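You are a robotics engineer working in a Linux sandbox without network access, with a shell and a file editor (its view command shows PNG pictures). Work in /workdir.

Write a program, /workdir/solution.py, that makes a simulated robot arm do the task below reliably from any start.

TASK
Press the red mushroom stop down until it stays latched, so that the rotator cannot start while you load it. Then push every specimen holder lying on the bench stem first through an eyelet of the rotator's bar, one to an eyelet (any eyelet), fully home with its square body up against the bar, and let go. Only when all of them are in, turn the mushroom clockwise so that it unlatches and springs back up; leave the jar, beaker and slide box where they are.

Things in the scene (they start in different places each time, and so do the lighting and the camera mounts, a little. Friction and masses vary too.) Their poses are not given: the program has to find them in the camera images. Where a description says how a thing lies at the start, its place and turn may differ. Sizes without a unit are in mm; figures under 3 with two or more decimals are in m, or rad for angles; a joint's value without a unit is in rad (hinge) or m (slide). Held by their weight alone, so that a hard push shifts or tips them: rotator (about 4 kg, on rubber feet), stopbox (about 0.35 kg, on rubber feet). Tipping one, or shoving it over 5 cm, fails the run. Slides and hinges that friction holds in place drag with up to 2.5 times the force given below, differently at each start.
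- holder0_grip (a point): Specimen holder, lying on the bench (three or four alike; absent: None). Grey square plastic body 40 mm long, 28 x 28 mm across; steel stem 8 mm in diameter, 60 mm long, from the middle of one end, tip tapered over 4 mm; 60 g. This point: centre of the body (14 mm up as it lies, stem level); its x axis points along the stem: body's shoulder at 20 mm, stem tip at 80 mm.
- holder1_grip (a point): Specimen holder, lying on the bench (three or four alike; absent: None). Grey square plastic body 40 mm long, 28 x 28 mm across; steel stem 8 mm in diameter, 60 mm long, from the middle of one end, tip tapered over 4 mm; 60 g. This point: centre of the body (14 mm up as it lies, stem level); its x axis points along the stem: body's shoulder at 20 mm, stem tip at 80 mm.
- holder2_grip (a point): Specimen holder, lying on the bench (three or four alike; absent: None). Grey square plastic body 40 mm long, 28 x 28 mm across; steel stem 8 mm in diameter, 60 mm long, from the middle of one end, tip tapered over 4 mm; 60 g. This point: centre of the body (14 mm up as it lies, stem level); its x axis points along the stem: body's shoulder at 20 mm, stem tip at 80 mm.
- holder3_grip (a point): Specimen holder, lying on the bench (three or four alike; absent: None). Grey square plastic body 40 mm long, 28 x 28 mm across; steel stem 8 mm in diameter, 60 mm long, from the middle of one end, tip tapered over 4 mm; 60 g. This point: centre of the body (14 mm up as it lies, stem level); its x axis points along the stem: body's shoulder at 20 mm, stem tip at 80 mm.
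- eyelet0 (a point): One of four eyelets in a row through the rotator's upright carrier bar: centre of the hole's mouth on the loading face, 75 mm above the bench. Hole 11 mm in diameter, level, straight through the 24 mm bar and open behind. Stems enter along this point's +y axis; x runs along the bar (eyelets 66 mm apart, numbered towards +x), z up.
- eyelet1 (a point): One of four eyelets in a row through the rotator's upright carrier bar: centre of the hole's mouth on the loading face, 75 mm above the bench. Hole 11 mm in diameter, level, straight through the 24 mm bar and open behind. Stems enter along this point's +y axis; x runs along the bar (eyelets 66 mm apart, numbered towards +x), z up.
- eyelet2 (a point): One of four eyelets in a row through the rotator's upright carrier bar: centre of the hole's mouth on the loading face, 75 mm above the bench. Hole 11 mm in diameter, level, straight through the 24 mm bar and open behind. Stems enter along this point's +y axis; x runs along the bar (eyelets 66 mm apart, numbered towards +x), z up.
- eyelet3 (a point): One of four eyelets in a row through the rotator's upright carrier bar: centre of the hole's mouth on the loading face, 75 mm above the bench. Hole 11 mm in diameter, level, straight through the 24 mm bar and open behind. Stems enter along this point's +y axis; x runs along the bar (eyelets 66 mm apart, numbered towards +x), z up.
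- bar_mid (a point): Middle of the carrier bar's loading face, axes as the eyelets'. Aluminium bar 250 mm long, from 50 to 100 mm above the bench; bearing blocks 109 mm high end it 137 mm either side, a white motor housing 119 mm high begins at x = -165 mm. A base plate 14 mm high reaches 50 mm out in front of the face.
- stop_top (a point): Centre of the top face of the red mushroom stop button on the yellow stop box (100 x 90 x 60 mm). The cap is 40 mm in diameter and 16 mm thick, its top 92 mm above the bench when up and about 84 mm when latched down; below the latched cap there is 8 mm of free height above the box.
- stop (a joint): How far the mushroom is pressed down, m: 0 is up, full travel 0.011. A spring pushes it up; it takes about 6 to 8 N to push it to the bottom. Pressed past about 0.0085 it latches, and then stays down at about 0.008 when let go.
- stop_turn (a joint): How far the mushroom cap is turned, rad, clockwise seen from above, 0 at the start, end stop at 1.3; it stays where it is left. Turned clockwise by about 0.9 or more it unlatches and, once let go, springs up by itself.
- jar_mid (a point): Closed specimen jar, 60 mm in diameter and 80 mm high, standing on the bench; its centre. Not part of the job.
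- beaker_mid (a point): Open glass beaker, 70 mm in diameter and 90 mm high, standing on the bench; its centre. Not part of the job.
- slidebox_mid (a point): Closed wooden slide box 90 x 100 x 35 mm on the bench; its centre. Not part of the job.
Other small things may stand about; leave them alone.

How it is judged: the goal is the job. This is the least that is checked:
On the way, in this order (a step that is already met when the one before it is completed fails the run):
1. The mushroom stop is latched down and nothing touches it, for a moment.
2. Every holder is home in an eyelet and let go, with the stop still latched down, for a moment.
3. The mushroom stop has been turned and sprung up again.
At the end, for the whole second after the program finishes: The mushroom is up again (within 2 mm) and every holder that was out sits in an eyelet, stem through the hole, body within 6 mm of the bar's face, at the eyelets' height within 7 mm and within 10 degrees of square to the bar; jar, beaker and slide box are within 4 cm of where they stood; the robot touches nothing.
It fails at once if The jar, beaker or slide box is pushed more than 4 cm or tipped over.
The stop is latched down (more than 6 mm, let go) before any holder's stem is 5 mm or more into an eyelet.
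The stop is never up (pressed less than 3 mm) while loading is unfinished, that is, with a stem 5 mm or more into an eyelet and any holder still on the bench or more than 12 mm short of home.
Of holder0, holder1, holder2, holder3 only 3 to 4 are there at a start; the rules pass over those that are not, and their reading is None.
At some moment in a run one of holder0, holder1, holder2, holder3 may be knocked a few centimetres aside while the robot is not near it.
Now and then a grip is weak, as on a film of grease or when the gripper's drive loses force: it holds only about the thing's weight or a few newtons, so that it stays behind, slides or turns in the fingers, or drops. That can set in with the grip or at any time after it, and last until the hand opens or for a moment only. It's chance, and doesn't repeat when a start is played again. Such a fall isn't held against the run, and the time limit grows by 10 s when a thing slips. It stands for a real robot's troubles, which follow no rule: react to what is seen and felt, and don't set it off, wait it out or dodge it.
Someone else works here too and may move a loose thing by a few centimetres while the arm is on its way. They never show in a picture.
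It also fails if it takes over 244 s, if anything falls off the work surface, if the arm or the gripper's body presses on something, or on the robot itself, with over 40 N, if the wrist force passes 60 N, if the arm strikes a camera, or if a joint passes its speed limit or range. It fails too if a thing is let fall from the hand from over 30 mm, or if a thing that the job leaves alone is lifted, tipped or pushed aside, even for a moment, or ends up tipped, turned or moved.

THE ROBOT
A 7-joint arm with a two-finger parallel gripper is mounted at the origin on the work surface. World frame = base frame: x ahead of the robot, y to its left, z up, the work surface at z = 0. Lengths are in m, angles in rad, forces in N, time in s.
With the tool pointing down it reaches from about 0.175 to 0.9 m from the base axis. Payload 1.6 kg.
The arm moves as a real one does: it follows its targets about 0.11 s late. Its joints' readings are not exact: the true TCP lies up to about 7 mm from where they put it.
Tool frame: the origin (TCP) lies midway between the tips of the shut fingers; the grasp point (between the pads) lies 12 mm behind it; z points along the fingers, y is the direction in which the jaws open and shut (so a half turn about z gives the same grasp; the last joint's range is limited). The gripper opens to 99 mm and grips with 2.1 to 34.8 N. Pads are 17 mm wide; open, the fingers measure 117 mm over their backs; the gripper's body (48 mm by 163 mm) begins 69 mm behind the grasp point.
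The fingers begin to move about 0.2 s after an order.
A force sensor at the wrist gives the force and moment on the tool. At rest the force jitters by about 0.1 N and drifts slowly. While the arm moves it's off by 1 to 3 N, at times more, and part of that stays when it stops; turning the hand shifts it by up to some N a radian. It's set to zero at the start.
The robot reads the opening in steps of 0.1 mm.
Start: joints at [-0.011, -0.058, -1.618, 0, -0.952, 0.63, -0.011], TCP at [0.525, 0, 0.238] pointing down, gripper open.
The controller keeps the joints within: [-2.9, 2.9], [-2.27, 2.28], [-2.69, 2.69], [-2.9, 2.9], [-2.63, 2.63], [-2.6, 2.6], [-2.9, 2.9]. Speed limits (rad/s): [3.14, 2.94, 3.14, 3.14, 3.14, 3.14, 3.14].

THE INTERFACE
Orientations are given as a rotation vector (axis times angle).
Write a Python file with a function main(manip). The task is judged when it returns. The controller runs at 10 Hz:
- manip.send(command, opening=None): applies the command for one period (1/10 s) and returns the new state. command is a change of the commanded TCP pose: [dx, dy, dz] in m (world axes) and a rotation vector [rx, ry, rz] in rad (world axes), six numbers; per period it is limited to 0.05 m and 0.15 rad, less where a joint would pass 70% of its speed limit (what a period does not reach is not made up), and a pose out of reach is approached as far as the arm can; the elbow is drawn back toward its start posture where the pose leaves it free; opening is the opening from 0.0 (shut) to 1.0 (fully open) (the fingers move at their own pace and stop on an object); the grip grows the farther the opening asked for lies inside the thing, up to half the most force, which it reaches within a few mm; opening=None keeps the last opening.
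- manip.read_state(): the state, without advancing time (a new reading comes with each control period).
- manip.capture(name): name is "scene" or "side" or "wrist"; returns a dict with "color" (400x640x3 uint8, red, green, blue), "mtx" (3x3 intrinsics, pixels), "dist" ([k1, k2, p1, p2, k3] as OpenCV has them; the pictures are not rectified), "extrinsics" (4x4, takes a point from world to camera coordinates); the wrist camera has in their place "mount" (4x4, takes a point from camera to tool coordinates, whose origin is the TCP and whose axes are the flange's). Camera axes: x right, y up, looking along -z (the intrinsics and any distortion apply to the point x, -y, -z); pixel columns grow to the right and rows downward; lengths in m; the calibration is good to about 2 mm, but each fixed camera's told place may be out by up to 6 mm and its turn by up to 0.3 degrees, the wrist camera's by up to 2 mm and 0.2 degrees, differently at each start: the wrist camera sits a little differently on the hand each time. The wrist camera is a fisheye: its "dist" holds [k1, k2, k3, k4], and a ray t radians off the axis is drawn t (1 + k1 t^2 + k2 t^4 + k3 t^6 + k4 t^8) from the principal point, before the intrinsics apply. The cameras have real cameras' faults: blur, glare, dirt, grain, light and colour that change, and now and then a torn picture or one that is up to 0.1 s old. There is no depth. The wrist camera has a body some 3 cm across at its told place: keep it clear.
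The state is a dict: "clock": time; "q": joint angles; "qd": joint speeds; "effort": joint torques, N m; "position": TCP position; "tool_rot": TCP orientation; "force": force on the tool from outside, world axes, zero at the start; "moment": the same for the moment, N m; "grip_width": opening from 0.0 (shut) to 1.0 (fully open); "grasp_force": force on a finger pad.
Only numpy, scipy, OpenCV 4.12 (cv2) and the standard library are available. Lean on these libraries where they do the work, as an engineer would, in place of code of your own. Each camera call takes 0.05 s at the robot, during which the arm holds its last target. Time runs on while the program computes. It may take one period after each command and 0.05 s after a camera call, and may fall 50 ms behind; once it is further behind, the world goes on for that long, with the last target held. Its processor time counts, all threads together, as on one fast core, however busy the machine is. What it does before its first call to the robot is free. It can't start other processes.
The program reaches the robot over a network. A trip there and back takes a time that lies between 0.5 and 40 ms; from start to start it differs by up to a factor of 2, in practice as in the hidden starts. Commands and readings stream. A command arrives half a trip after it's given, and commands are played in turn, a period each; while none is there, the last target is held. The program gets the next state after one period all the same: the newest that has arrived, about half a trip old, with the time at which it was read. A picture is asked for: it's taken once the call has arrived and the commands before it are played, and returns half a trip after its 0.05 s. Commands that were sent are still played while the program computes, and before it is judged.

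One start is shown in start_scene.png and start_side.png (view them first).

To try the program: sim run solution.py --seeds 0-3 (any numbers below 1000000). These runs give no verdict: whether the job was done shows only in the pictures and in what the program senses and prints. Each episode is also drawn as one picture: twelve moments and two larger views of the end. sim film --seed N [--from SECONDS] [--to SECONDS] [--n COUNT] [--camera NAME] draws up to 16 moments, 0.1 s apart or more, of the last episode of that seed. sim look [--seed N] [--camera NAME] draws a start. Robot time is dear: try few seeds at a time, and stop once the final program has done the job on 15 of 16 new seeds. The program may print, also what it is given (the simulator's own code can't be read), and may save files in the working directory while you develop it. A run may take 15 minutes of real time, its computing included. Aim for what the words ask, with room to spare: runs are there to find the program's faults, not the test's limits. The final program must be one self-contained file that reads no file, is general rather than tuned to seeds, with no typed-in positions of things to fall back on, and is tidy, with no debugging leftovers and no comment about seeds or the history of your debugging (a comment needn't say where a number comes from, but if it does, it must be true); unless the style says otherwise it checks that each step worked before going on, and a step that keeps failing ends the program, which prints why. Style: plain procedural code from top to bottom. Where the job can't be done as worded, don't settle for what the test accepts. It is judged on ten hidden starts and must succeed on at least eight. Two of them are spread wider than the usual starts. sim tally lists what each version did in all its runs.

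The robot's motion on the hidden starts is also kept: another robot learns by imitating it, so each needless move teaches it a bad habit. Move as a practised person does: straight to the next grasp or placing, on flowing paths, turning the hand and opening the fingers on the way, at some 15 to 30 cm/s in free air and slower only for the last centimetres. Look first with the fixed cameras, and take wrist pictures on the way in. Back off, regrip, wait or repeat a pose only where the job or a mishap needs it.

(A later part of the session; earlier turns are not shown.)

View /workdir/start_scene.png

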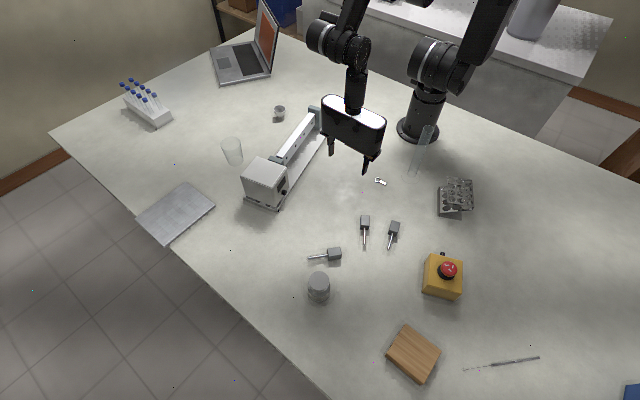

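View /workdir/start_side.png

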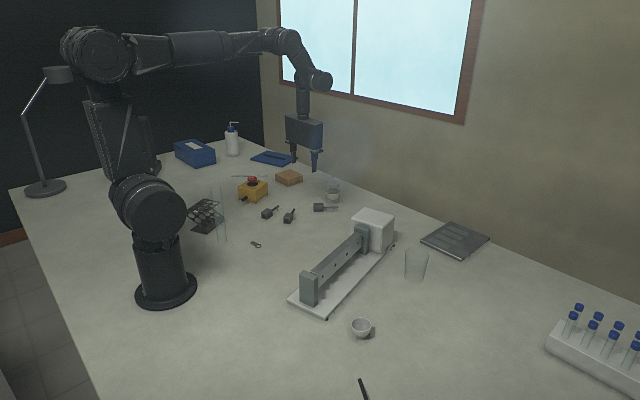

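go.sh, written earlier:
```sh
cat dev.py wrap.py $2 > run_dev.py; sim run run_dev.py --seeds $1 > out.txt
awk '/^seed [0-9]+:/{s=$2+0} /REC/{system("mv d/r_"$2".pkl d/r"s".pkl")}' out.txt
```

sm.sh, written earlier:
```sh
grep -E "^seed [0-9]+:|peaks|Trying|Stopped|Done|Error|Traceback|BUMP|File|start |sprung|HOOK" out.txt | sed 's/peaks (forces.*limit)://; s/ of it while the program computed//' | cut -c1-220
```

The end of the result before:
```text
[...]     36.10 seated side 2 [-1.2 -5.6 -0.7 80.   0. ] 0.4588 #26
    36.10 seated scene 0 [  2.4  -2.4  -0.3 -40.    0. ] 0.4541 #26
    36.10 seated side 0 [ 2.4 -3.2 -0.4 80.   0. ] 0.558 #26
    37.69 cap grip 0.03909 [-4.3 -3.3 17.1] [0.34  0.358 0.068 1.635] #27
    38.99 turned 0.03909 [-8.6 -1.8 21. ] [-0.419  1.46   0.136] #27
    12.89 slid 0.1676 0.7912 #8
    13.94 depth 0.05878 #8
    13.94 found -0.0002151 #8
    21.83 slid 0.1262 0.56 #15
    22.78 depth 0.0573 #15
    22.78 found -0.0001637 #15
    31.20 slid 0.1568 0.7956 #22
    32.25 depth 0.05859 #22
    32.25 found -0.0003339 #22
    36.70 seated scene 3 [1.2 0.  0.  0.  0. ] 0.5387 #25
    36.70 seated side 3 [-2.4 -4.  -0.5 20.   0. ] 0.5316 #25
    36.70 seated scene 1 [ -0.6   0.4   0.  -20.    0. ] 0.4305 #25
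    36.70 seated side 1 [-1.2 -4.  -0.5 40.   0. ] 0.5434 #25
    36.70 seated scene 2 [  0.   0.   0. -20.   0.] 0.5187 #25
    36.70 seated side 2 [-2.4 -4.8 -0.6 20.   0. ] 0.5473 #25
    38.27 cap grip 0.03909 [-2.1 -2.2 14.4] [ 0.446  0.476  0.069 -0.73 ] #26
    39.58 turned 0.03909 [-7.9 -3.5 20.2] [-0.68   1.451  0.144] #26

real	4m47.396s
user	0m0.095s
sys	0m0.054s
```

```bash
cd /workdir; cat > t13.py <<'E'
from v import *
G=pickle.load(open('d/G.pkl','rb'));print(np.array(G[3]));R=np.array([.458,-.314,0,-3.071,0]);L=[]
for k in (0,1,2,25,26):
    v=blank_out(V(3,k),frame(R),ROTATOR[:4]);p=G[3][3]
    B=holder_blobs(v);B=B[apply(np.linalg.inv(frame(R)),B)[:,1]<0];j=np.argmin([distance(b,p) for b in B]);f,s=fit_holder(v,B[j]);q,_=track_holder(v,p)
    print(k,v['name'],j,distance(B[j],p),f-p,evidence(v,f),evidence(v,q))
    if k in(0,1,2):
        im=br(v['color']);im[v['clear']==0,2]=255;L.append(im[:350])
for s,ks in ((2,(35,36)),(3,(27,28)),(4,(26,27))):L.append(br(V(s,ks[0])['color'])[:350])
for s,ks in ((2,(35,36)),(3,(27,28)),(4,(26,27))):L.append(br(V(s,ks[1])['color'])[:350])
mos(L,3,'a')
for c,o,s in rec(4)[0]:
    if 37.2<s['clock']<40.4:print('%.1f'%s['clock'],(s['position']*1e3).round(1),s['force'].round(1),s['moment'][2].round(2))
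print('\n'.join(t for t in rec(2)[2] if 36<float(t.split()[0])<42.1))
E
python3 t13.py
```

View /workdir/pics/a.png

```text
[[ 0.504  0.153  0.014  0.794  0.   ]
 [ 0.566  0.077  0.014  3.356  0.   ]
 [ 0.451 -0.1    0.014 -0.425  0.   ]
 [ 0.68   0.226  0.014  5.072  0.   ]]
0 scene 5 0.004381009929228611 [-0.001  0.001  0.     0.013  0.   ] 0.22807444290939427 0.21993735783463864
1 side 4 0.038954040201242365 [-0.015 -0.019  0.     0.243  0.   ] 0.19872377450030387 -0.12480418163826479
2 wrist 0 0.02443000712238946 [-0.003 -0.003  0.     3.215  0.   ] -0.04311135460040533 -0.04428827588446438
25 scene 0 0.0379219362374866 [-0.014  0.032  0.     0.03   0.   ] -0.015331118362260199 -0.15
26 side 0 0.03344095166109956 [-0.023  0.02   0.     0.14   0.   ] -0.15 -0.15
37.3 [445.3 475.6  67.1] [-0.2  0.3 -0.1] 0.01
37.4 [445.4 475.7  67.2] [ 0.1  0.3 -0.1] -0.0
37.5 [445.4 475.8  67.3] [ 0.1  0.4 -0.2] -0.0
37.6 [445.5 475.9  67.3] [-0.   0.1 -0.1] -0.01
37.7 [445.5 475.9  67.4] [ 0.3  0.4 -0.4] -0.01
37.8 [445.5 475.9  67.4] [0.2 0.1 0.1] -0.01
37.9 [445.5 476.   67.1] [-0.7 -0.4  2.8] -0.01
38.0 [445.5 476.   66.5] [-1.3 -1.   4.3] -0.01
38.1 [445.5 476.   65.4] [-0.9 -0.7  4.6] -0.01
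38.2 [445.5 475.9  64. ] [-0.9 -0.5  4.8] -0.0
38.3 [445.5 476.   63.5] [-2.1 -2.2 14.4] -0.0
38.4 [445.5 476.   63.5] [-2.1 -2.6 14.6] 0.13
38.5 [445.5 476.   63.5] [-3.  -2.9 15. ] 0.13
38.6 [445.4 475.9  63.4] [-3.5 -3.6 15.2] 0.14
38.7 [445.3 475.8  63.4] [-4.5 -4.1 16.1] 0.15
38.8 [445.2 475.7  63.4] [-4.5 -4.  16.4] 0.14
38.9 [445.  475.6  63.4] [-5.6 -4.2 17.5] 0.15
39.0 [444.8 475.5  63.4] [-5.8 -4.4 18.7] 0.15
39.1 [444.5 475.4  63.4] [-6.6 -4.6 19.5] 0.15
39.2 [444.3 475.3  63.3] [-7.3 -3.6 19.8] 0.15
39.3 [444.1 475.3  63.3] [-7.6 -2.9 19.7] 0.14
39.4 [443.9 475.3  63.3] [-8.  -3.5 20.5] 0.16
39.5 [443.7 475.4  63.3] [-8.2 -3.6 20.1] 0.15
39.6 [443.6 475.4  63.3] [-7.9 -3.5 20.2] 0.14
39.7 [443.6 475.4  63.3] [-8.2 -3.2 20.5] 0.13
39.8 [443.6 475.4  63.3] [-8.4 -3.2 20.3] 0.14
39.9 [445.2 476.8  61.6] [0.2 1.1 0.3] 0.01
40.0 [444.7 476.2  60.3] [0.3 0.8 0.1] 0.01
40.1 [444.6 476.   60.2] [0.1 0.8 0.1] 0.01
40.2 [444.6 475.5  60.3] [ 0.3  0.5 -0.2] 0.01
40.3 [444.3 474.9  63.5] [ 0.2  0.2 -0.4] 0.0
37.16 held 0 [-1.5   -0.4   -1.5    0.     3.629] 0.709 0.4688 0.02788 16.01 #28
39.51 held 0 [ -3.   -0.3  -4.5   0.  -37.9] 0.6644 0.4397 0.02788 16.01 #29
39.51 bar [ 0.    0.76 -2.8  -2.8   0.  ] 0.1028 0.7922 0.2001 #29
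39.51   in -13.84 -13.84 0 0 0 16.01 #29
39.67   in -9.842 -13.68 0.1815 0.06825 -0.1829 16.01 #29
39.77   in -5.842 -10.86 0.4163 0.08096 -0.06067 16.01 #29
39.87   in -2.921 -6.586 0.1406 0.011 -0.1642 16.01 #29
39.97   in -0.9208 -3.205 0.1025 0.3014 0.09924 16.01 #29
40.07   in 1.079 -0.9646 0.02513 0.285 0.1908 16.01 #29
40.17   in 3.079 0.9705 0.0232 0.1572 -0.1231 16.01 #29
40.27   in 5.079 2.939 0.1956 0.1033 0.008523 16.01 #29
40.37   in 7.132 4.954 0.2011 -0.06083 -0.1696 16.01 #29
40.47   in 10.55 7.189 0.3188 0.4561 -0.1193 16.01 #29
40.57   in 16.26 10.68 0.3435 0.2399 -0.04262 16.01 #29
40.57 slid 0.1224 0.7352 #30
40.72   in 24.26 17.41 0.636 0.02477 0.1875 16.01 #30
40.82   in 32.26 24.06 0.4594 0.2181 0.2874 16.01 #30
40.92   in 40.26 32.32 0.7347 -0.4606 -0.2725 16.01 #30
41.02   in 48.26 40.5 0.378 0.03582 0.452 16.01 #30
41.12   in 54.13 48.21 0.0271 0.09454 -0.1076 16.01 #30
41.22   in 57.06 54.01 -0.365 0.2927 0.5344 16.01 #30
41.32   in 58.56 57.04 0.02534 0.1589 0.04441 16.01 #30
41.42   in 60.06 58.2 1.455 0.2615 0.0812 16.01 #30
41.52   in 61.56 59.3 1.458 0.2363 0.3531 16.01 #30
41.62   in 63.06 60.83 1.686 0.03676 0.349 16.01 #30
41.72   in 64.56 62.49 1.766 0.3504 0.4922 16.01 #30
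41.82   in 66.06 64.13 1.665 0.2791 0.1047 16.01 #30
41.92   in 67.56 65.71 1.896 0.1532 0.8324 16.01 #30
42.02 depth 0.06571 #30
42.02 found -0.0002004 #30
```

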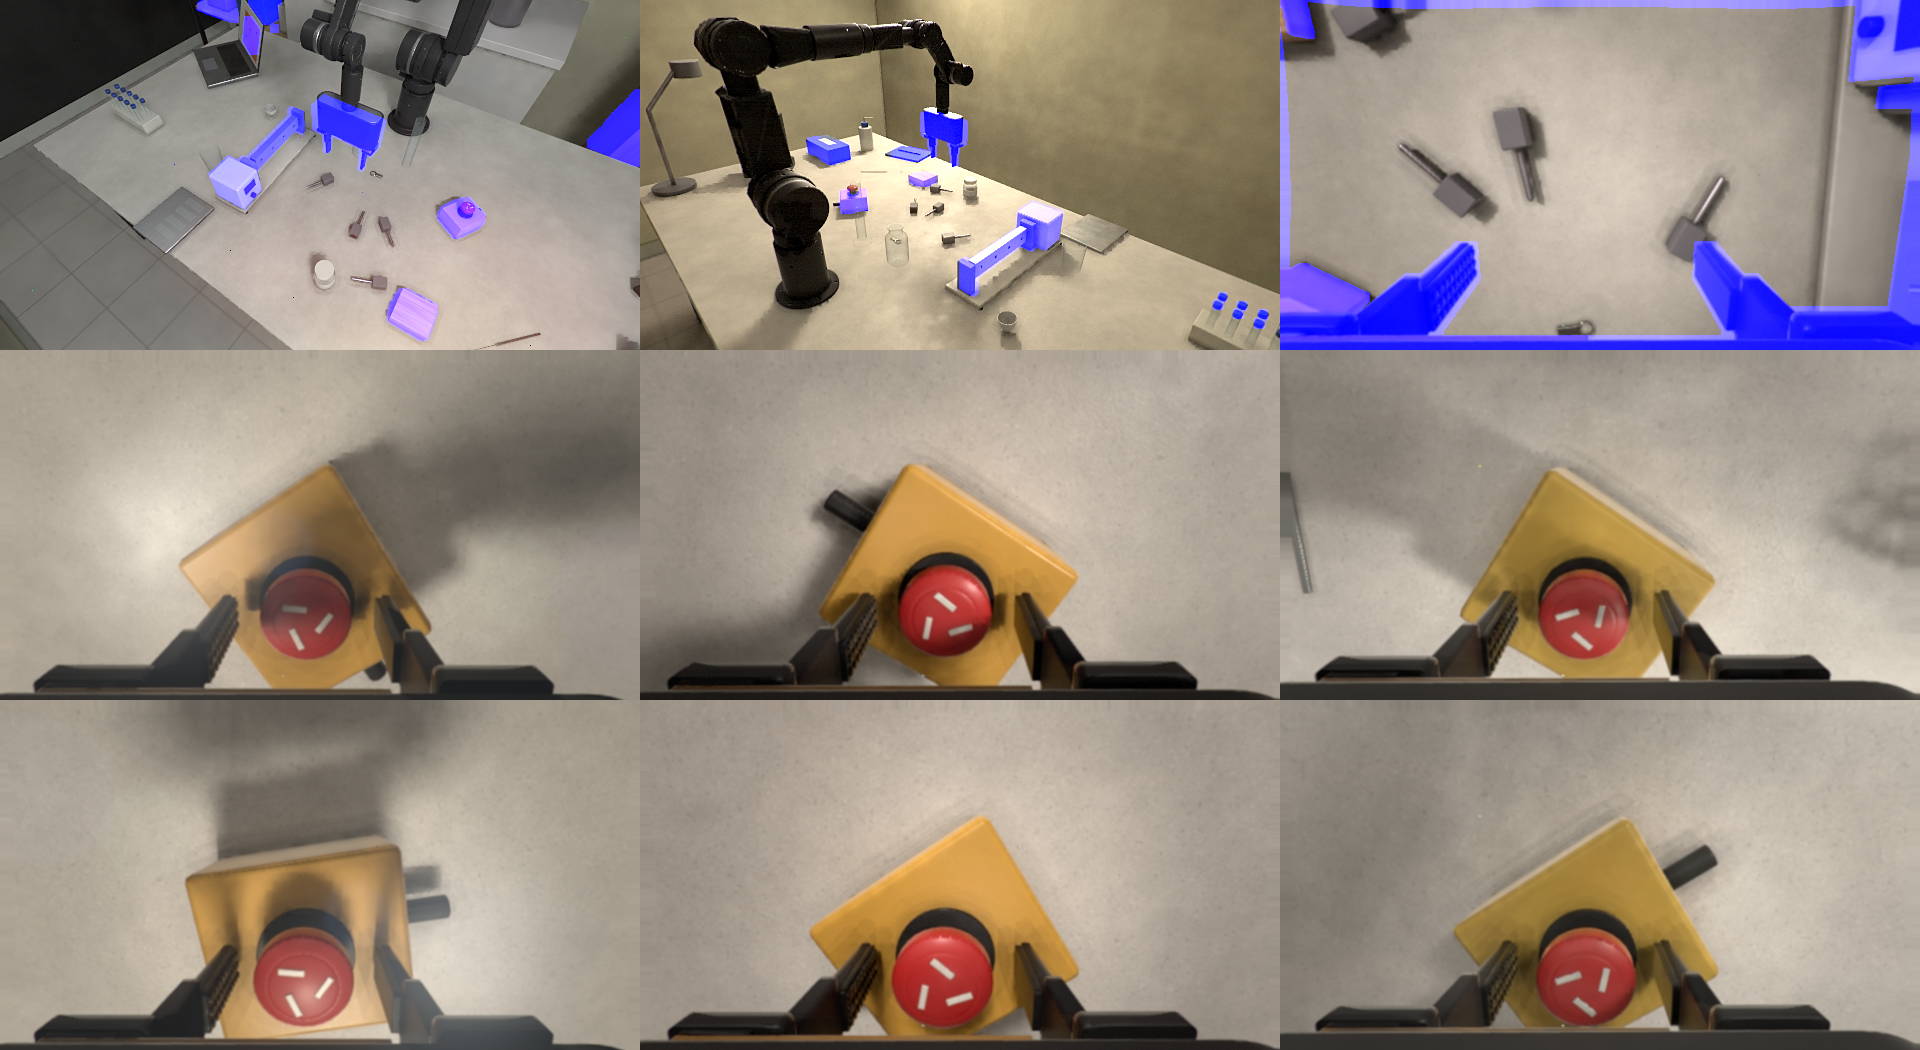

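```bash
cd /workdir; python3 - <<'E'
from ed import *
rep('''        return refine(view, holder_model(view, pose), pose, [0.002, 0.002, 0, 0.04, 0], [5, 5, 0, 2, 0])''','''        return refine(view, holder_model(view, pose), pose, [0.0025, 0.0025, 0, 0.06, 0], [9, 9, 0, 3, 0])''')
rep("known to about a centimetre","known to a centimetre or two")
E
OMP_NUM_THREADS=1 python3 t11.py | head -7; python3 -c "
from v import *
A=np.load('d/A.npy');F=A[A[:,4]==0];print(F[np.argsort(-F[:,5:8].max(1))[:12]])
T=A[A[:,4]==1];print(np.percentile(T[:,5:8],[2,5,10,50],axis=0))
L=[];R=np.array([.458,-.314,0,-3.071,0])
for k in (25,26):
    v=V(3,k);p=np.array([.666,.258,.014,5.1,0]);f,_=track_holder(v,p);print(evidence(v,f))
    c=project(v['P'],p[:3]);z=6;im=br(v['color']);im[v['clear']==0,2]=255
    im=cv2.warpAffine(im,np.array([[z,0,250-z*c[0]],[0,z,200-z*c[1]]]),(500,400))
    for y in (project(v['P']@frame(f),holder_model(v,f)['points'])-c)*z+[250,200]:cv2.circle(im,tuple(np.round(y).astype(int).tolist()),1,(255,0,0))
    L.append(im)
mos(L,2,'a')"
```

View /workdir/pics/a.png

```text
[[ 0.22   0.248  0.268  0.305  0.357  0.372  0.428  0.458]
 [13.    44.    29.     2.     3.    12.    46.    15.   ]
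 [ 3.     2.     3.     3.     3.     2.     2.     3.   ]]
[[-0.107  0.093  0.094  0.154  0.186  0.196  0.2    0.241]
 [13.    44.     2.     3.    29.    24.    46.    47.   ]
 [ 3.     2.     3.     1.     3.     2.     2.     3.   ]]
[[ 2.     1.     2.     2.     0.5    0.37   0.413 -0.011  0.551  0.113]
[[12.     1.     2.    10.     0.    -0.15   0.24  -0.124  0.661  0.076]
 [36.     0.     1.    12.     0.    -0.15   0.148 -0.15   0.457 -0.105]
 [ 7.     2.     2.     4.     0.    -0.15   0.12   0.     0.387  0.113]
 [34.     0.     1.     9.     0.    -0.15   0.114  0.     0.79   0.173]
 [44.     1.     1.     7.     0.    -0.15   0.103  0.     0.723 -0.025]
 [34.     0.     1.    13.     0.    -0.15   0.097  0.     0.789  0.173]
 [21.     3.     1.     5.     0.    -0.15   0.074  0.     0.609  0.468]
 [45.     1.     0.     1.     0.     0.062 -0.15   0.     0.288  0.235]
 [10.     0.     0.     7.     0.     0.055 -0.15   0.     0.768  0.137]
 [27.     1.     0.     1.     0.     0.054 -0.15   0.     0.311  0.252]
 [34.     0.     0.    14.     0.    -0.105  0.047 -0.15   0.577  0.207]
 [24.     0.     0.     0.     0.     0.036 -0.15   0.     0.788  0.072]]
[[-0.047 -0.084 -0.093]
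 [ 0.093 -0.001 -0.015]
 [ 0.153  0.128  0.   ]
 [ 0.369  0.387  0.208]]
0.003918108906771689
-0.15
```

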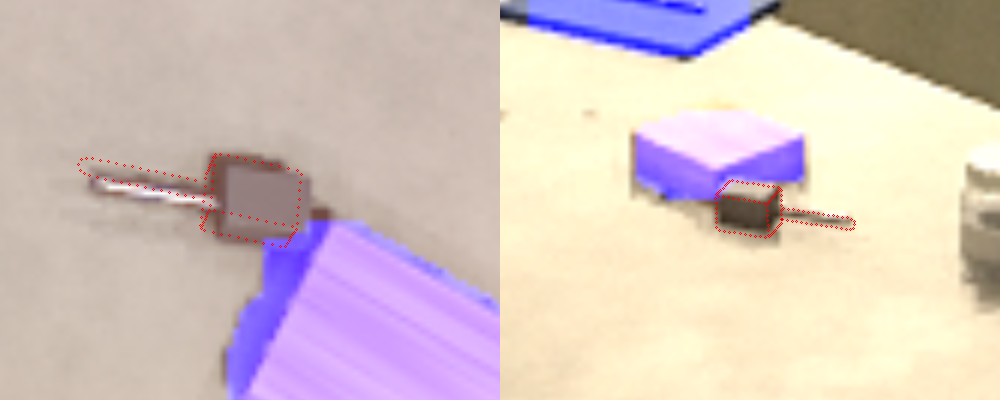

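```bash
cd /workdir; python3 - <<'E'
from ed import *
rep("if sure > 0.06:","if sure > (0.1 if near is None else 0.04):")
rep('''    return (seen + unseen[:max(0, len(expected) - len(seen))])[:len(EYELETS) - len(loaded)]''','''    count = max(len(seen), len(expected)) if anywhere else len(expected)
    return (seen + unseen)[:min(count, len(EYELETS) - len(loaded))]''')
cut('def turn_cap','# ------','''def turn_cap():
    """Grip the cap, turn it clockwise, let go and lift the hand; returns whether it has sprung up."""
    latched_edge, unloaded = cap_edge(), force()
    if abs(set_fingers(0.0) - 2 * CAP_RADIUS) < 0.004:
        # The light box would turn with the cap unless it is pressed onto the bench.
        while (force() - unloaded)[2] < 7.0 and arm["target"][2] > CAP_GRIP_HEIGHT - 0.008:
            step([0, 0, -0.001, 0])
        plan(goal() - [0, 0, 0, CAP_TURN])
        turning, arm["queue"] = arm["queue"], arm["queue"][:0]
        for change in turning:
            step(change + np.r_[0.0001 * (force() - unloaded)[:2], 0, 0])       # giving way sideways
            if abs(arm["state"]["moment"][2]) > 0.5:                            # at its end stop
                break
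        TRACE("turned", grip_width(), force(), arm["state"]["moment"])
    set_fingers(CAP_OPENING)
    plan(at_height(goal(), CAP_UP + 0.012))
    play_freely()
    step()
    rises = []
    for _ in range(3):
        step()
        rises.append(cap_edge() - latched_edge)
    TRACE("sprung", np.array(rises) * 1000)
    return np.median(rises) > 0.0022


''')
rep('''            plan(at_height(goal(), CAP_UP + 0.035))
            play_freely()
''','')
rep("loaded, seen_close, turns = [], [], 0","loaded, seen_close, surveyed_with, turns = [], [], None, 0")
rep('''        holders = update_holders([], views, rotator, loaded, anywhere=True)
        if doubtful''','''        holders = []
        if surveyed_with != loaded:
            holders, surveyed_with = update_holders([], views, rotator, loaded, anywhere=True), list(loaded)
        if doubtful''')
cut('''            if leave > 2:''','''        error, holder =''','''            if leave > 2 and score > 0.4:
                continue                # the picture may be torn or stale; another follows
            nearby = find_holders([view], rotator, loaded, [holder], 0.09)
            if nearby:
                seen = min(nearby, key=lambda pose: distance(pose, holder))
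            elif leave or score < DOUBT["wrist"] - 0.07:
                continue
''')
rep('''        plan(grasp_pose(holder, flip, HOVER_HEIGHT))
''','''        if error > 0.025:
            plan(at_height(goal(), 0.095))
            travel(grasp_pose(holder, flip, HOVER_HEIGHT), 0.095)
        else:
            plan(grasp_pose(holder, flip, HOVER_HEIGHT))
''')
rep("    if height > goal()[2]:","    if height > goal()[2] + MM:")
rep("0.008, 0.048, 0.046","0.008, 0.048, 0.044")
rep('''def load_holder(holder, flip, rotator, eyelet, loaded, others, aims):''','''def move_by_stem(holder, flip, rotator, others):
    """Take a holder that has no room for the fingers beside its body by the stem, to a free place."""
    arm["opening"] = 0.02
    by_stem = holder + np.r_[(SHOULDER + 0.013) * heading(holder[3]), 0, 0]
    travel(grasp_pose(by_stem, flip, 0.004), max(goal()[2] + 0.01, HOVER_HEIGHT))
    if play(guard=6.0) and set_fingers(0.0) > STEM_RADIUS:
        set_down(resting_place(None, flip, rotator, others), flip, rotator)


def load_holder(holder, flip, rotator, eyelet, loaded, others, is_retry):''')
rep('''        return "the fingers met''','''        if is_retry:
            move_by_stem(holder, flip, rotator, others)
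        return "the fingers met''')
rep("flip, loaded, aims)\n        if depth","flip, loaded, SEARCH if is_retry else SEARCH[:2])\n        if depth")
rep('''others,
                                  SEARCH if mishaps else SEARCH[:2])''','others, mishaps > 0)')
rep("    if not rests_on_plate(holder, rotator):\n        clear","    if holder is not None and not rests_on_plate(holder, rotator):\n        clear")
rep('''level, clear of the others, and close by."""''','''level, clear of the others, and close by.

    The pose it was picked up from, if given, is one of the choices.
    """''')
rep("others), flip)\n","others), flip, rotator)\n");rep("def set_down(pose, flip):","def set_down(pose, flip, rotator):")
rep("max(goal()[2], 0.085))","cruise_height(pose, rotator))")
E
cat > hook.py <<'E'

_st=dict(n=0,w=0,done=set());_carry=carry;_push=push_in
def carry(*a):
    _st['n']+=1;_st['t0']=arm['state']['clock'];_st['in']=None;return _carry(*a)
def push_in(start,inward,*a):
    _st['in']=start.copy(),inward
    try:return _push(start,inward,*a)
    finally:_st['in']=None
def HOOK(o):
    kind=PLAN.get(_st['n'])
    if kind and _st['n'] not in _st['done'] and o==0:
        d=(hand()-_st['in'][0])[:3]@_st['in'][1]-.01 if _st['in'] else -1
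        if kind[0]=='t' and arm['state']['clock']-_st['t0']>kind[1] or kind[0]=='d' and d>kind[1]:
            _st['done'].add(_st['n']);_st['w']=kind[3];_st['o']=kind[2];print('HOOK',kind,arm['state']['clock'])
    if _st['w']>0 and o==0:_st['w']-=1;return _st['o']/99
    _st['w']=0
    return o
PLAN={1:('t',1.2,40,4),3:('d',-.009,40,4),6:('d',.035,36,5),7:('t',.9,27.7,40)}
E
time bash go.sh 3,5 hook.py; bash sm.sh; grep -E "turned|seated wr|depth|next" out.txt | cut -c1-100
```

```text
seed 3: ran (95.56 s, 4.01 s)
   {'wrist_N': 22.75, 'joint_speed': 0.41}; upsets: ['stopbox was moved 25 mm at 2.2 s', 'holder3 knocked at 29.9 s']
    0.00 start [ 0.458 -0.314  0.    -3.071  0.   ] 4 #2
    HOOK ('t', 1.2, 40, 4) 9.925
    Trying again: the holder slipped on the way
    HOOK ('d', -0.009, 40, 4) 27.5833
    Trying again: the holder slipped at the eyelet or would not go in
    Trying again: the holder lay askew on the rotator's base plate
    HOOK ('d', 0.035, 36, 5) 64.1083
    67.46 BUMP [0.3 8.1 3.2] #53
    76.77 sprung [-0.145 -0.32  -0.339] #61
    Trying again: the stop has not sprung up
    82.22 sprung [-2.522 -2.753 -2.777] #68
    Trying again: the stop has not sprung up
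    87.58 sprung [0.534 0.86  0.836] #75
    Trying again: the stop has not sprung up
    94.16 sprung [0.409 0.73  0.704] #82
    Stopped: the stop does not spring up
seed 5: ran (75.83 s, 4.67 s)
   {'wrist_N': 16.86, 'joint_speed': 0.41}; upsets: ['holder3 knocked at 50.3 s']
    0.00 start [ 0.539 -0.183  0.     3.075  0.   ] 4 #2
    HOOK ('t', 1.2, 40, 4) 9.1417
    Trying again: the holder slipped on the way
    HOOK ('d', -0.009, 40, 4) 25.5333
    Trying again: the holder slipped at the eyelet or would not go in
    Trying again: the holder lay too close to the rotator to be gripped
    Trying again: the holder slipped on the way
    HOOK ('d', 0.035, 36, 5) 56.2917
    HOOK ('t', 0.9, 27.7, 40) 62.5
    74.47 sprung [5.44  5.758 5.711] #66
    Done: all holders are loaded and the stop is released.
    5.58 next [0.504 0.153 0.014 0.795 0.   ] 2 0 4 #4
    11.43 next [0.458 0.093 0.014 0.861 0.   ] 2 0 4 #10
    20.76 depth 0.06549 #15
    22.06 seated wrist 2 [ 1.2  -2.   -0.24  0.    0.  ] 0.7226 #16
    22.06 next [ 0.451 -0.1    0.014 -0.426  0.   ] 3 0 3 #18
    28.08 depth -0.001958 #22
    29.69 next [ 0.35  -0.224  0.014  4.698  0.   ] 3 0 3 #27
    35.98 next [ 0.378 -0.13   0.014  4.826  0.   ] 3 0 3 #32
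    41.45 depth 0.005262 #36
    44.16 depth 0.05885 #38
    44.56 next [0.679 0.228 0.014 5.078 0.   ] 0 0 2 #40
    55.20 depth 0.05948 #45
    55.60 next [0.576 0.09  0.014 3.351 0.   ] 1 3.142 1 #47
    64.51 depth 0.05641 #52
    65.71 seated wrist 1 [ 1.8 -6.8 -0.8  0.   0. ] 0.5878 #53
    69.06 seated wrist 1 [ 2.4   -3.6   -0.432  0.     0.   ] 0.5909 #54
    75.26 turned 0.03909 [-0.2 -0.3 12.4] [-0.17  -0.031  0.121] #58
    80.71 turned 0.0392 [0.116 0.24  4.042] [-0.032 -0.01   0.18 ] #65
    86.08 turned 0.0392 [-0.186 -0.05   3.714] [-0.04  -0.119  0.166] #72
    92.65 turned 0.0393 [ 0.136 -0.029  3.859] [-0.046 -0.119  0.171] #79
    4.79 next [ 0.679  0.042  0.014 -0.163  0.   ] 0 0 4 #3
    10.44 next [ 0.584 -0.036  0.014 -0.359  0.   ] 1 0 4 #9
    18.28 depth 0.05914 #14
    18.68 next [ 0.442 -0.074  0.014  1.218  0.   ] 2 3.142 3 #16
    25.98 depth -0.001491 #20
    27.58 next [ 0.536 -0.098  0.014  4.116  0.   ] 2 3.142 3 #25
    33.09 next [ 0.543 -0.04   0.014  3.917  0.   ] 2 3.142 3 #30
    40.82 next [ 0.544 -0.041  0.014  3.917  0.   ] 2 3.142 3 #37
    47.01 depth 0.05508 #43
    48.31 seated wrist 2 [  0.   -2.8  -0.3 -20.    0. ] 0.6773 #44
    48.31 next [0.442 0.279 0.014 3.778 0.   ] 3 3.142 2 #46
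    56.69 depth 0.05666 #51
    57.89 seated wrist 3 [ 1.2  -2.   -0.24  0.    0.  ] 0.6934 #52
    57.89 next [ 0.725 -0.016  0.014 -0.21   0.   ] 0 0 1 #54
    66.46 depth 0.05993 #59
    72.97 turned 0.03909 [-2.8 -0.4 12.8] [0.064 0.435 0.135] #63

real	5m41.475s
user	0m0.048s
sys	0m0.025s
```

```bash
cd /workdir; python3 -c "
from v import *
L=[]
for s,k in ((3,55),(3,58),(3,60),(3,65),(3,27),(3,53),(5,25),(5,33),(5,34)):
    v=V(s,k);im=br(v['color'])[:350].copy();cv2.putText(im,f'{s} {k}',(5,25),0,.8,(255,0,0),2);L.append(im)
    c=find_cap(v,.084) if k>54 else None
    if c:
        for y in project(v['P'],np.insert(c[1],2,.076,axis=1)):cv2.circle(im,tuple(np.round(y).astype(int).tolist()),1,(0,255,0))
mos(L,3,'a')
print('\n'.join(t for t in rec(5)[2] if 33<float(t.split()[0])<41))
print('\n'.join(t for t in rec(3)[2] if 70<float(t.split()[0])<81))
"
```

View /workdir/pics/a.png

```text
33.09 next [ 0.543 -0.04   0.014  3.917  0.   ] 2 3.142 3 #30
35.22 holder 5 [-2.   2.4  0.  12.2  0. ] 1.027 #31
35.57 holder 2 [0.   0.48 0.   5.76 0.  ] 0.912 #32
37.22 held 3.142 [ 1.5  0.3 -4.5  0.  25. ] 0.6193 0.6505 0.02788 17.36 #33
37.22 held 3.142 [  0.7   0.4  -2.9   0.  -44.1] 0.6466 0.6592 0.02788 17.36 #34
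40.82 next [ 0.544 -0.041  0.014  3.917  0.   ] 2 3.142 3 #37
71.91 cap [0.34  0.36  0.084] 0.001555 #55
72.66 seated scene 2 [  2.4  -2.   -0.2 -60.    0. ] 0.4361 #57
72.66 seated side 2 [  2.4   0.    0.  -40.    0. ] 0.4788 #57
72.66 seated scene 3 [  2.4  -3.2  -0.4 -40.    0. ] 0.4448 #57
72.66 seated side 3 [  2.4   2.    0.2 -40.    0. ] 0.3421 #57
72.66 seated scene 0 [  2.4  -2.8  -0.3 -60.    0. ] 0.4479 #57
72.66 seated side 0 [ 2.4 -2.4 -0.3 60.   0. ] 0.5531 #57
72.66 seated scene 1 [  2.4  -2.8  -0.3 -60.    0. ] 0.4283 #57
72.66 seated side 1 [  2.4  -3.2  -0.4 -60.    0. ] 0.4364 #57
75.26 turned 0.03909 [-0.2 -0.3 12.4] [-0.17  -0.031  0.121] #58
76.77 sprung [-0.145 -0.32  -0.339] #61
77.12 cap [0.338 0.358 0.084] 0.002805 #62
77.87 seated scene 2 [  2.4  -2.   -0.2 -60.    0. ] 0.4376 #64
77.87 seated side 2 [  2.4  -0.4  -0.  -40.    0. ] 0.477 #64
77.87 seated scene 3 [  2.4  -3.2  -0.4 -40.    0. ] 0.4481 #64
77.87 seated side 3 [  2.4   1.6   0.2 -40.    0. ] 0.3435 #64
77.87 seated scene 0 [  2.4  -2.8  -0.3 -60.    0. ] 0.4522 #64
77.87 seated side 0 [ 2.4 -2.8 -0.3 60.   0. ] 0.5537 #64
77.87 seated scene 1 [  2.4  -3.2  -0.4 -60.    0. ] 0.4312 #64
77.87 seated side 1 [  2.4  -3.2  -0.4 -60.    0. ] 0.4345 #64
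80.71 turned 0.0392 [0.116 0.24  4.042] [-0.032 -0.01   0.18 ] #65
```

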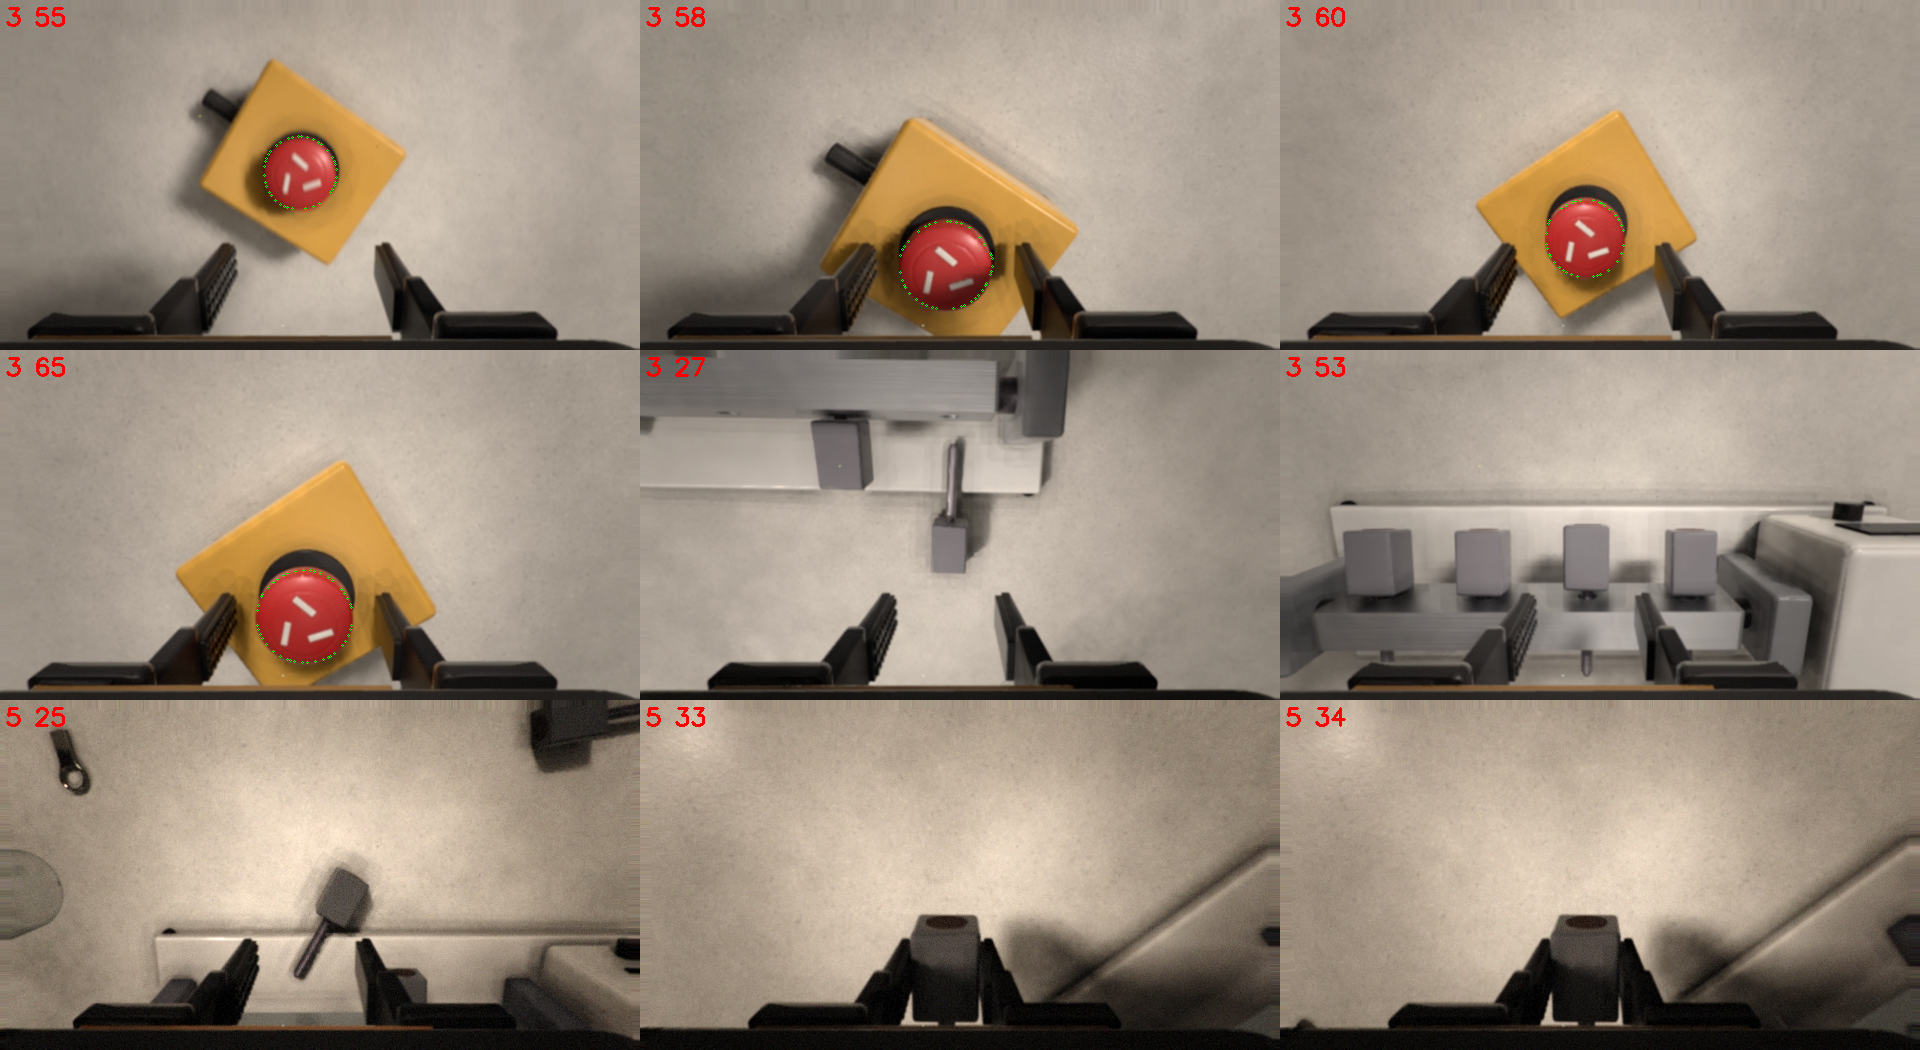

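```bash
cd /workdir; python3 - <<'E'
from ed import *
cut('def cap_edge','def turn_cap','')
rep('''# ---------------------------------------------------------------- moving the arm''','''def cap_height(view):
    """The height of the cap's top, from its parallax against the black collar below it."""
    seen = find_cap(view, CAP_UP)
    if seen is None:
        return 0.0
    centre, rim = seen
    towards = (view["eye"] - centre) * [1, 1, 0] / distance(view["eye"], centre)
    radii = np.arange(0.020, 0.040, 0.0002)
    spokes = Rotation.from_euler("z", np.linspace(-0.2, 0.2, 9)).apply(towards)
    foot = np.r_[centre[:2], COLLAR_HEIGHT] - 0.007 * towards
    profile = sample(view["log"], project(view["P"], foot + spokes[:, None] * radii[:, None])).mean(0)
    axis = foot + (radii[np.gradient(profile).argmax()] - COLLAR_RADIUS) * towards
    far_rim = rim[(rim @ towards).argmin()]
    share = ((view["eye"] - axis) @ towards + CAP_RADIUS) / ((view["eye"] - far_rim) @ towards)
    return view["eye"][2] + share * (far_rim[2] - view["eye"][2]) + CAP_DOME


# ---------------------------------------------------------------- moving the arm''')
cut('        rim = np.float32(back_project','    return best[1]\n','''        rim = back_project(view, cv2.convexHull(contour)[:, 0], height - CAP_DOME)
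        centre, outer = cv2.minEnclosingCircle(np.float32(rim[:, :2] / MM))
        radius = np.sqrt(cv2.contourArea(np.float32(rim[:, :2] / MM)) / np.pi)
        if abs(radius * MM - CAP_RADIUS) < 0.008 and radius > 0.75 * outer and level > best[0]:
            best = level, (np.r_[np.multiply(centre, MM), height], rim)
''')
rep('FEWEST_HOLDERS = 3','CAP_DOME = 0.008                        # from the cap\'s top down to where it is widest\nCOLLAR_RADIUS, COLLAR_HEIGHT = 0.022, 0.066\nFEWEST_HOLDERS = 3')
E
python3 -c "
from v import *
for s,lat,up in ((1,range(39,52),(3,4)),(2,(32,35),(3,4,36)),(3,(55,58),(3,4,59,60,61,62,65,66,67,72,73,79,80)),(4,(23,26),(3,27)),(5,(60,63),(3,64,65,66))):
    for n,ks in (('lat',lat),('up',up)):print(s,n,['%.1f@%d'%(cap_height(V(s,k))*1e3,V(s,k)['tool'][2,3]*1e3) for k in ks])
import re
for s in (2,3,4,5):print(s,[(t.split()[2][0],)+tuple(t.split(']')[1].split()[:2]) for t in rec(s)[2] if ' held ' in t and float(t.split(']')[1].split()[0])-float(t.split(']')[1].split()[1])<.08])
"
```

```text
1 lat ['90.4@121', '89.4@70', '90.5@70', '90.7@70', '90.2@70', '90.0@94', '90.6@70', '90.6@70', '91.0@70', '90.0@93', '91.1@70', '91.1@70', '91.1@70']
1 up ['98.0@139', '92.9@118']
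2 lat ['90.7@127', '91.1@71']
2 up ['96.8@139', '91.1@114', '97.9@65']
3 lat ['90.1@124', '90.9@72']
3 up ['98.3@141', '90.1@114', '98.1@104', '98.5@103', '98.5@103', '97.8@111', '98.5@71', '97.6@104', '97.5@103', '97.9@71', '97.7@104', '98.0@72', '97.7@104']
4 lat ['88.5@124', '89.6@72']
4 up ['95.4@138', '96.8@65']
5 lat ['89.1@127', '90.0@71']
5 up ['94.5@138', '96.7@104', '97.0@104', '96.8@104']
2 []
3 [('0', '0.2353', '0.1734'), ('0', '0.2357', '0.1785')]
4 [('0', '0.6215', '0.5427'), ('3', '0.5265', '0.5111'), ('0', '0.629', '0.5589')]
5 [('3', '0.2102', '0.208'), ('3', '0.1972', '0.2047'), ('3', '0.6193', '0.6505'), ('3', '0.6466', '0.6592'), ('3', '0.6437', '0.6555'), ('3', '0.6603', '0.6602'), ('3', '0.6886', '0.6687')]
```

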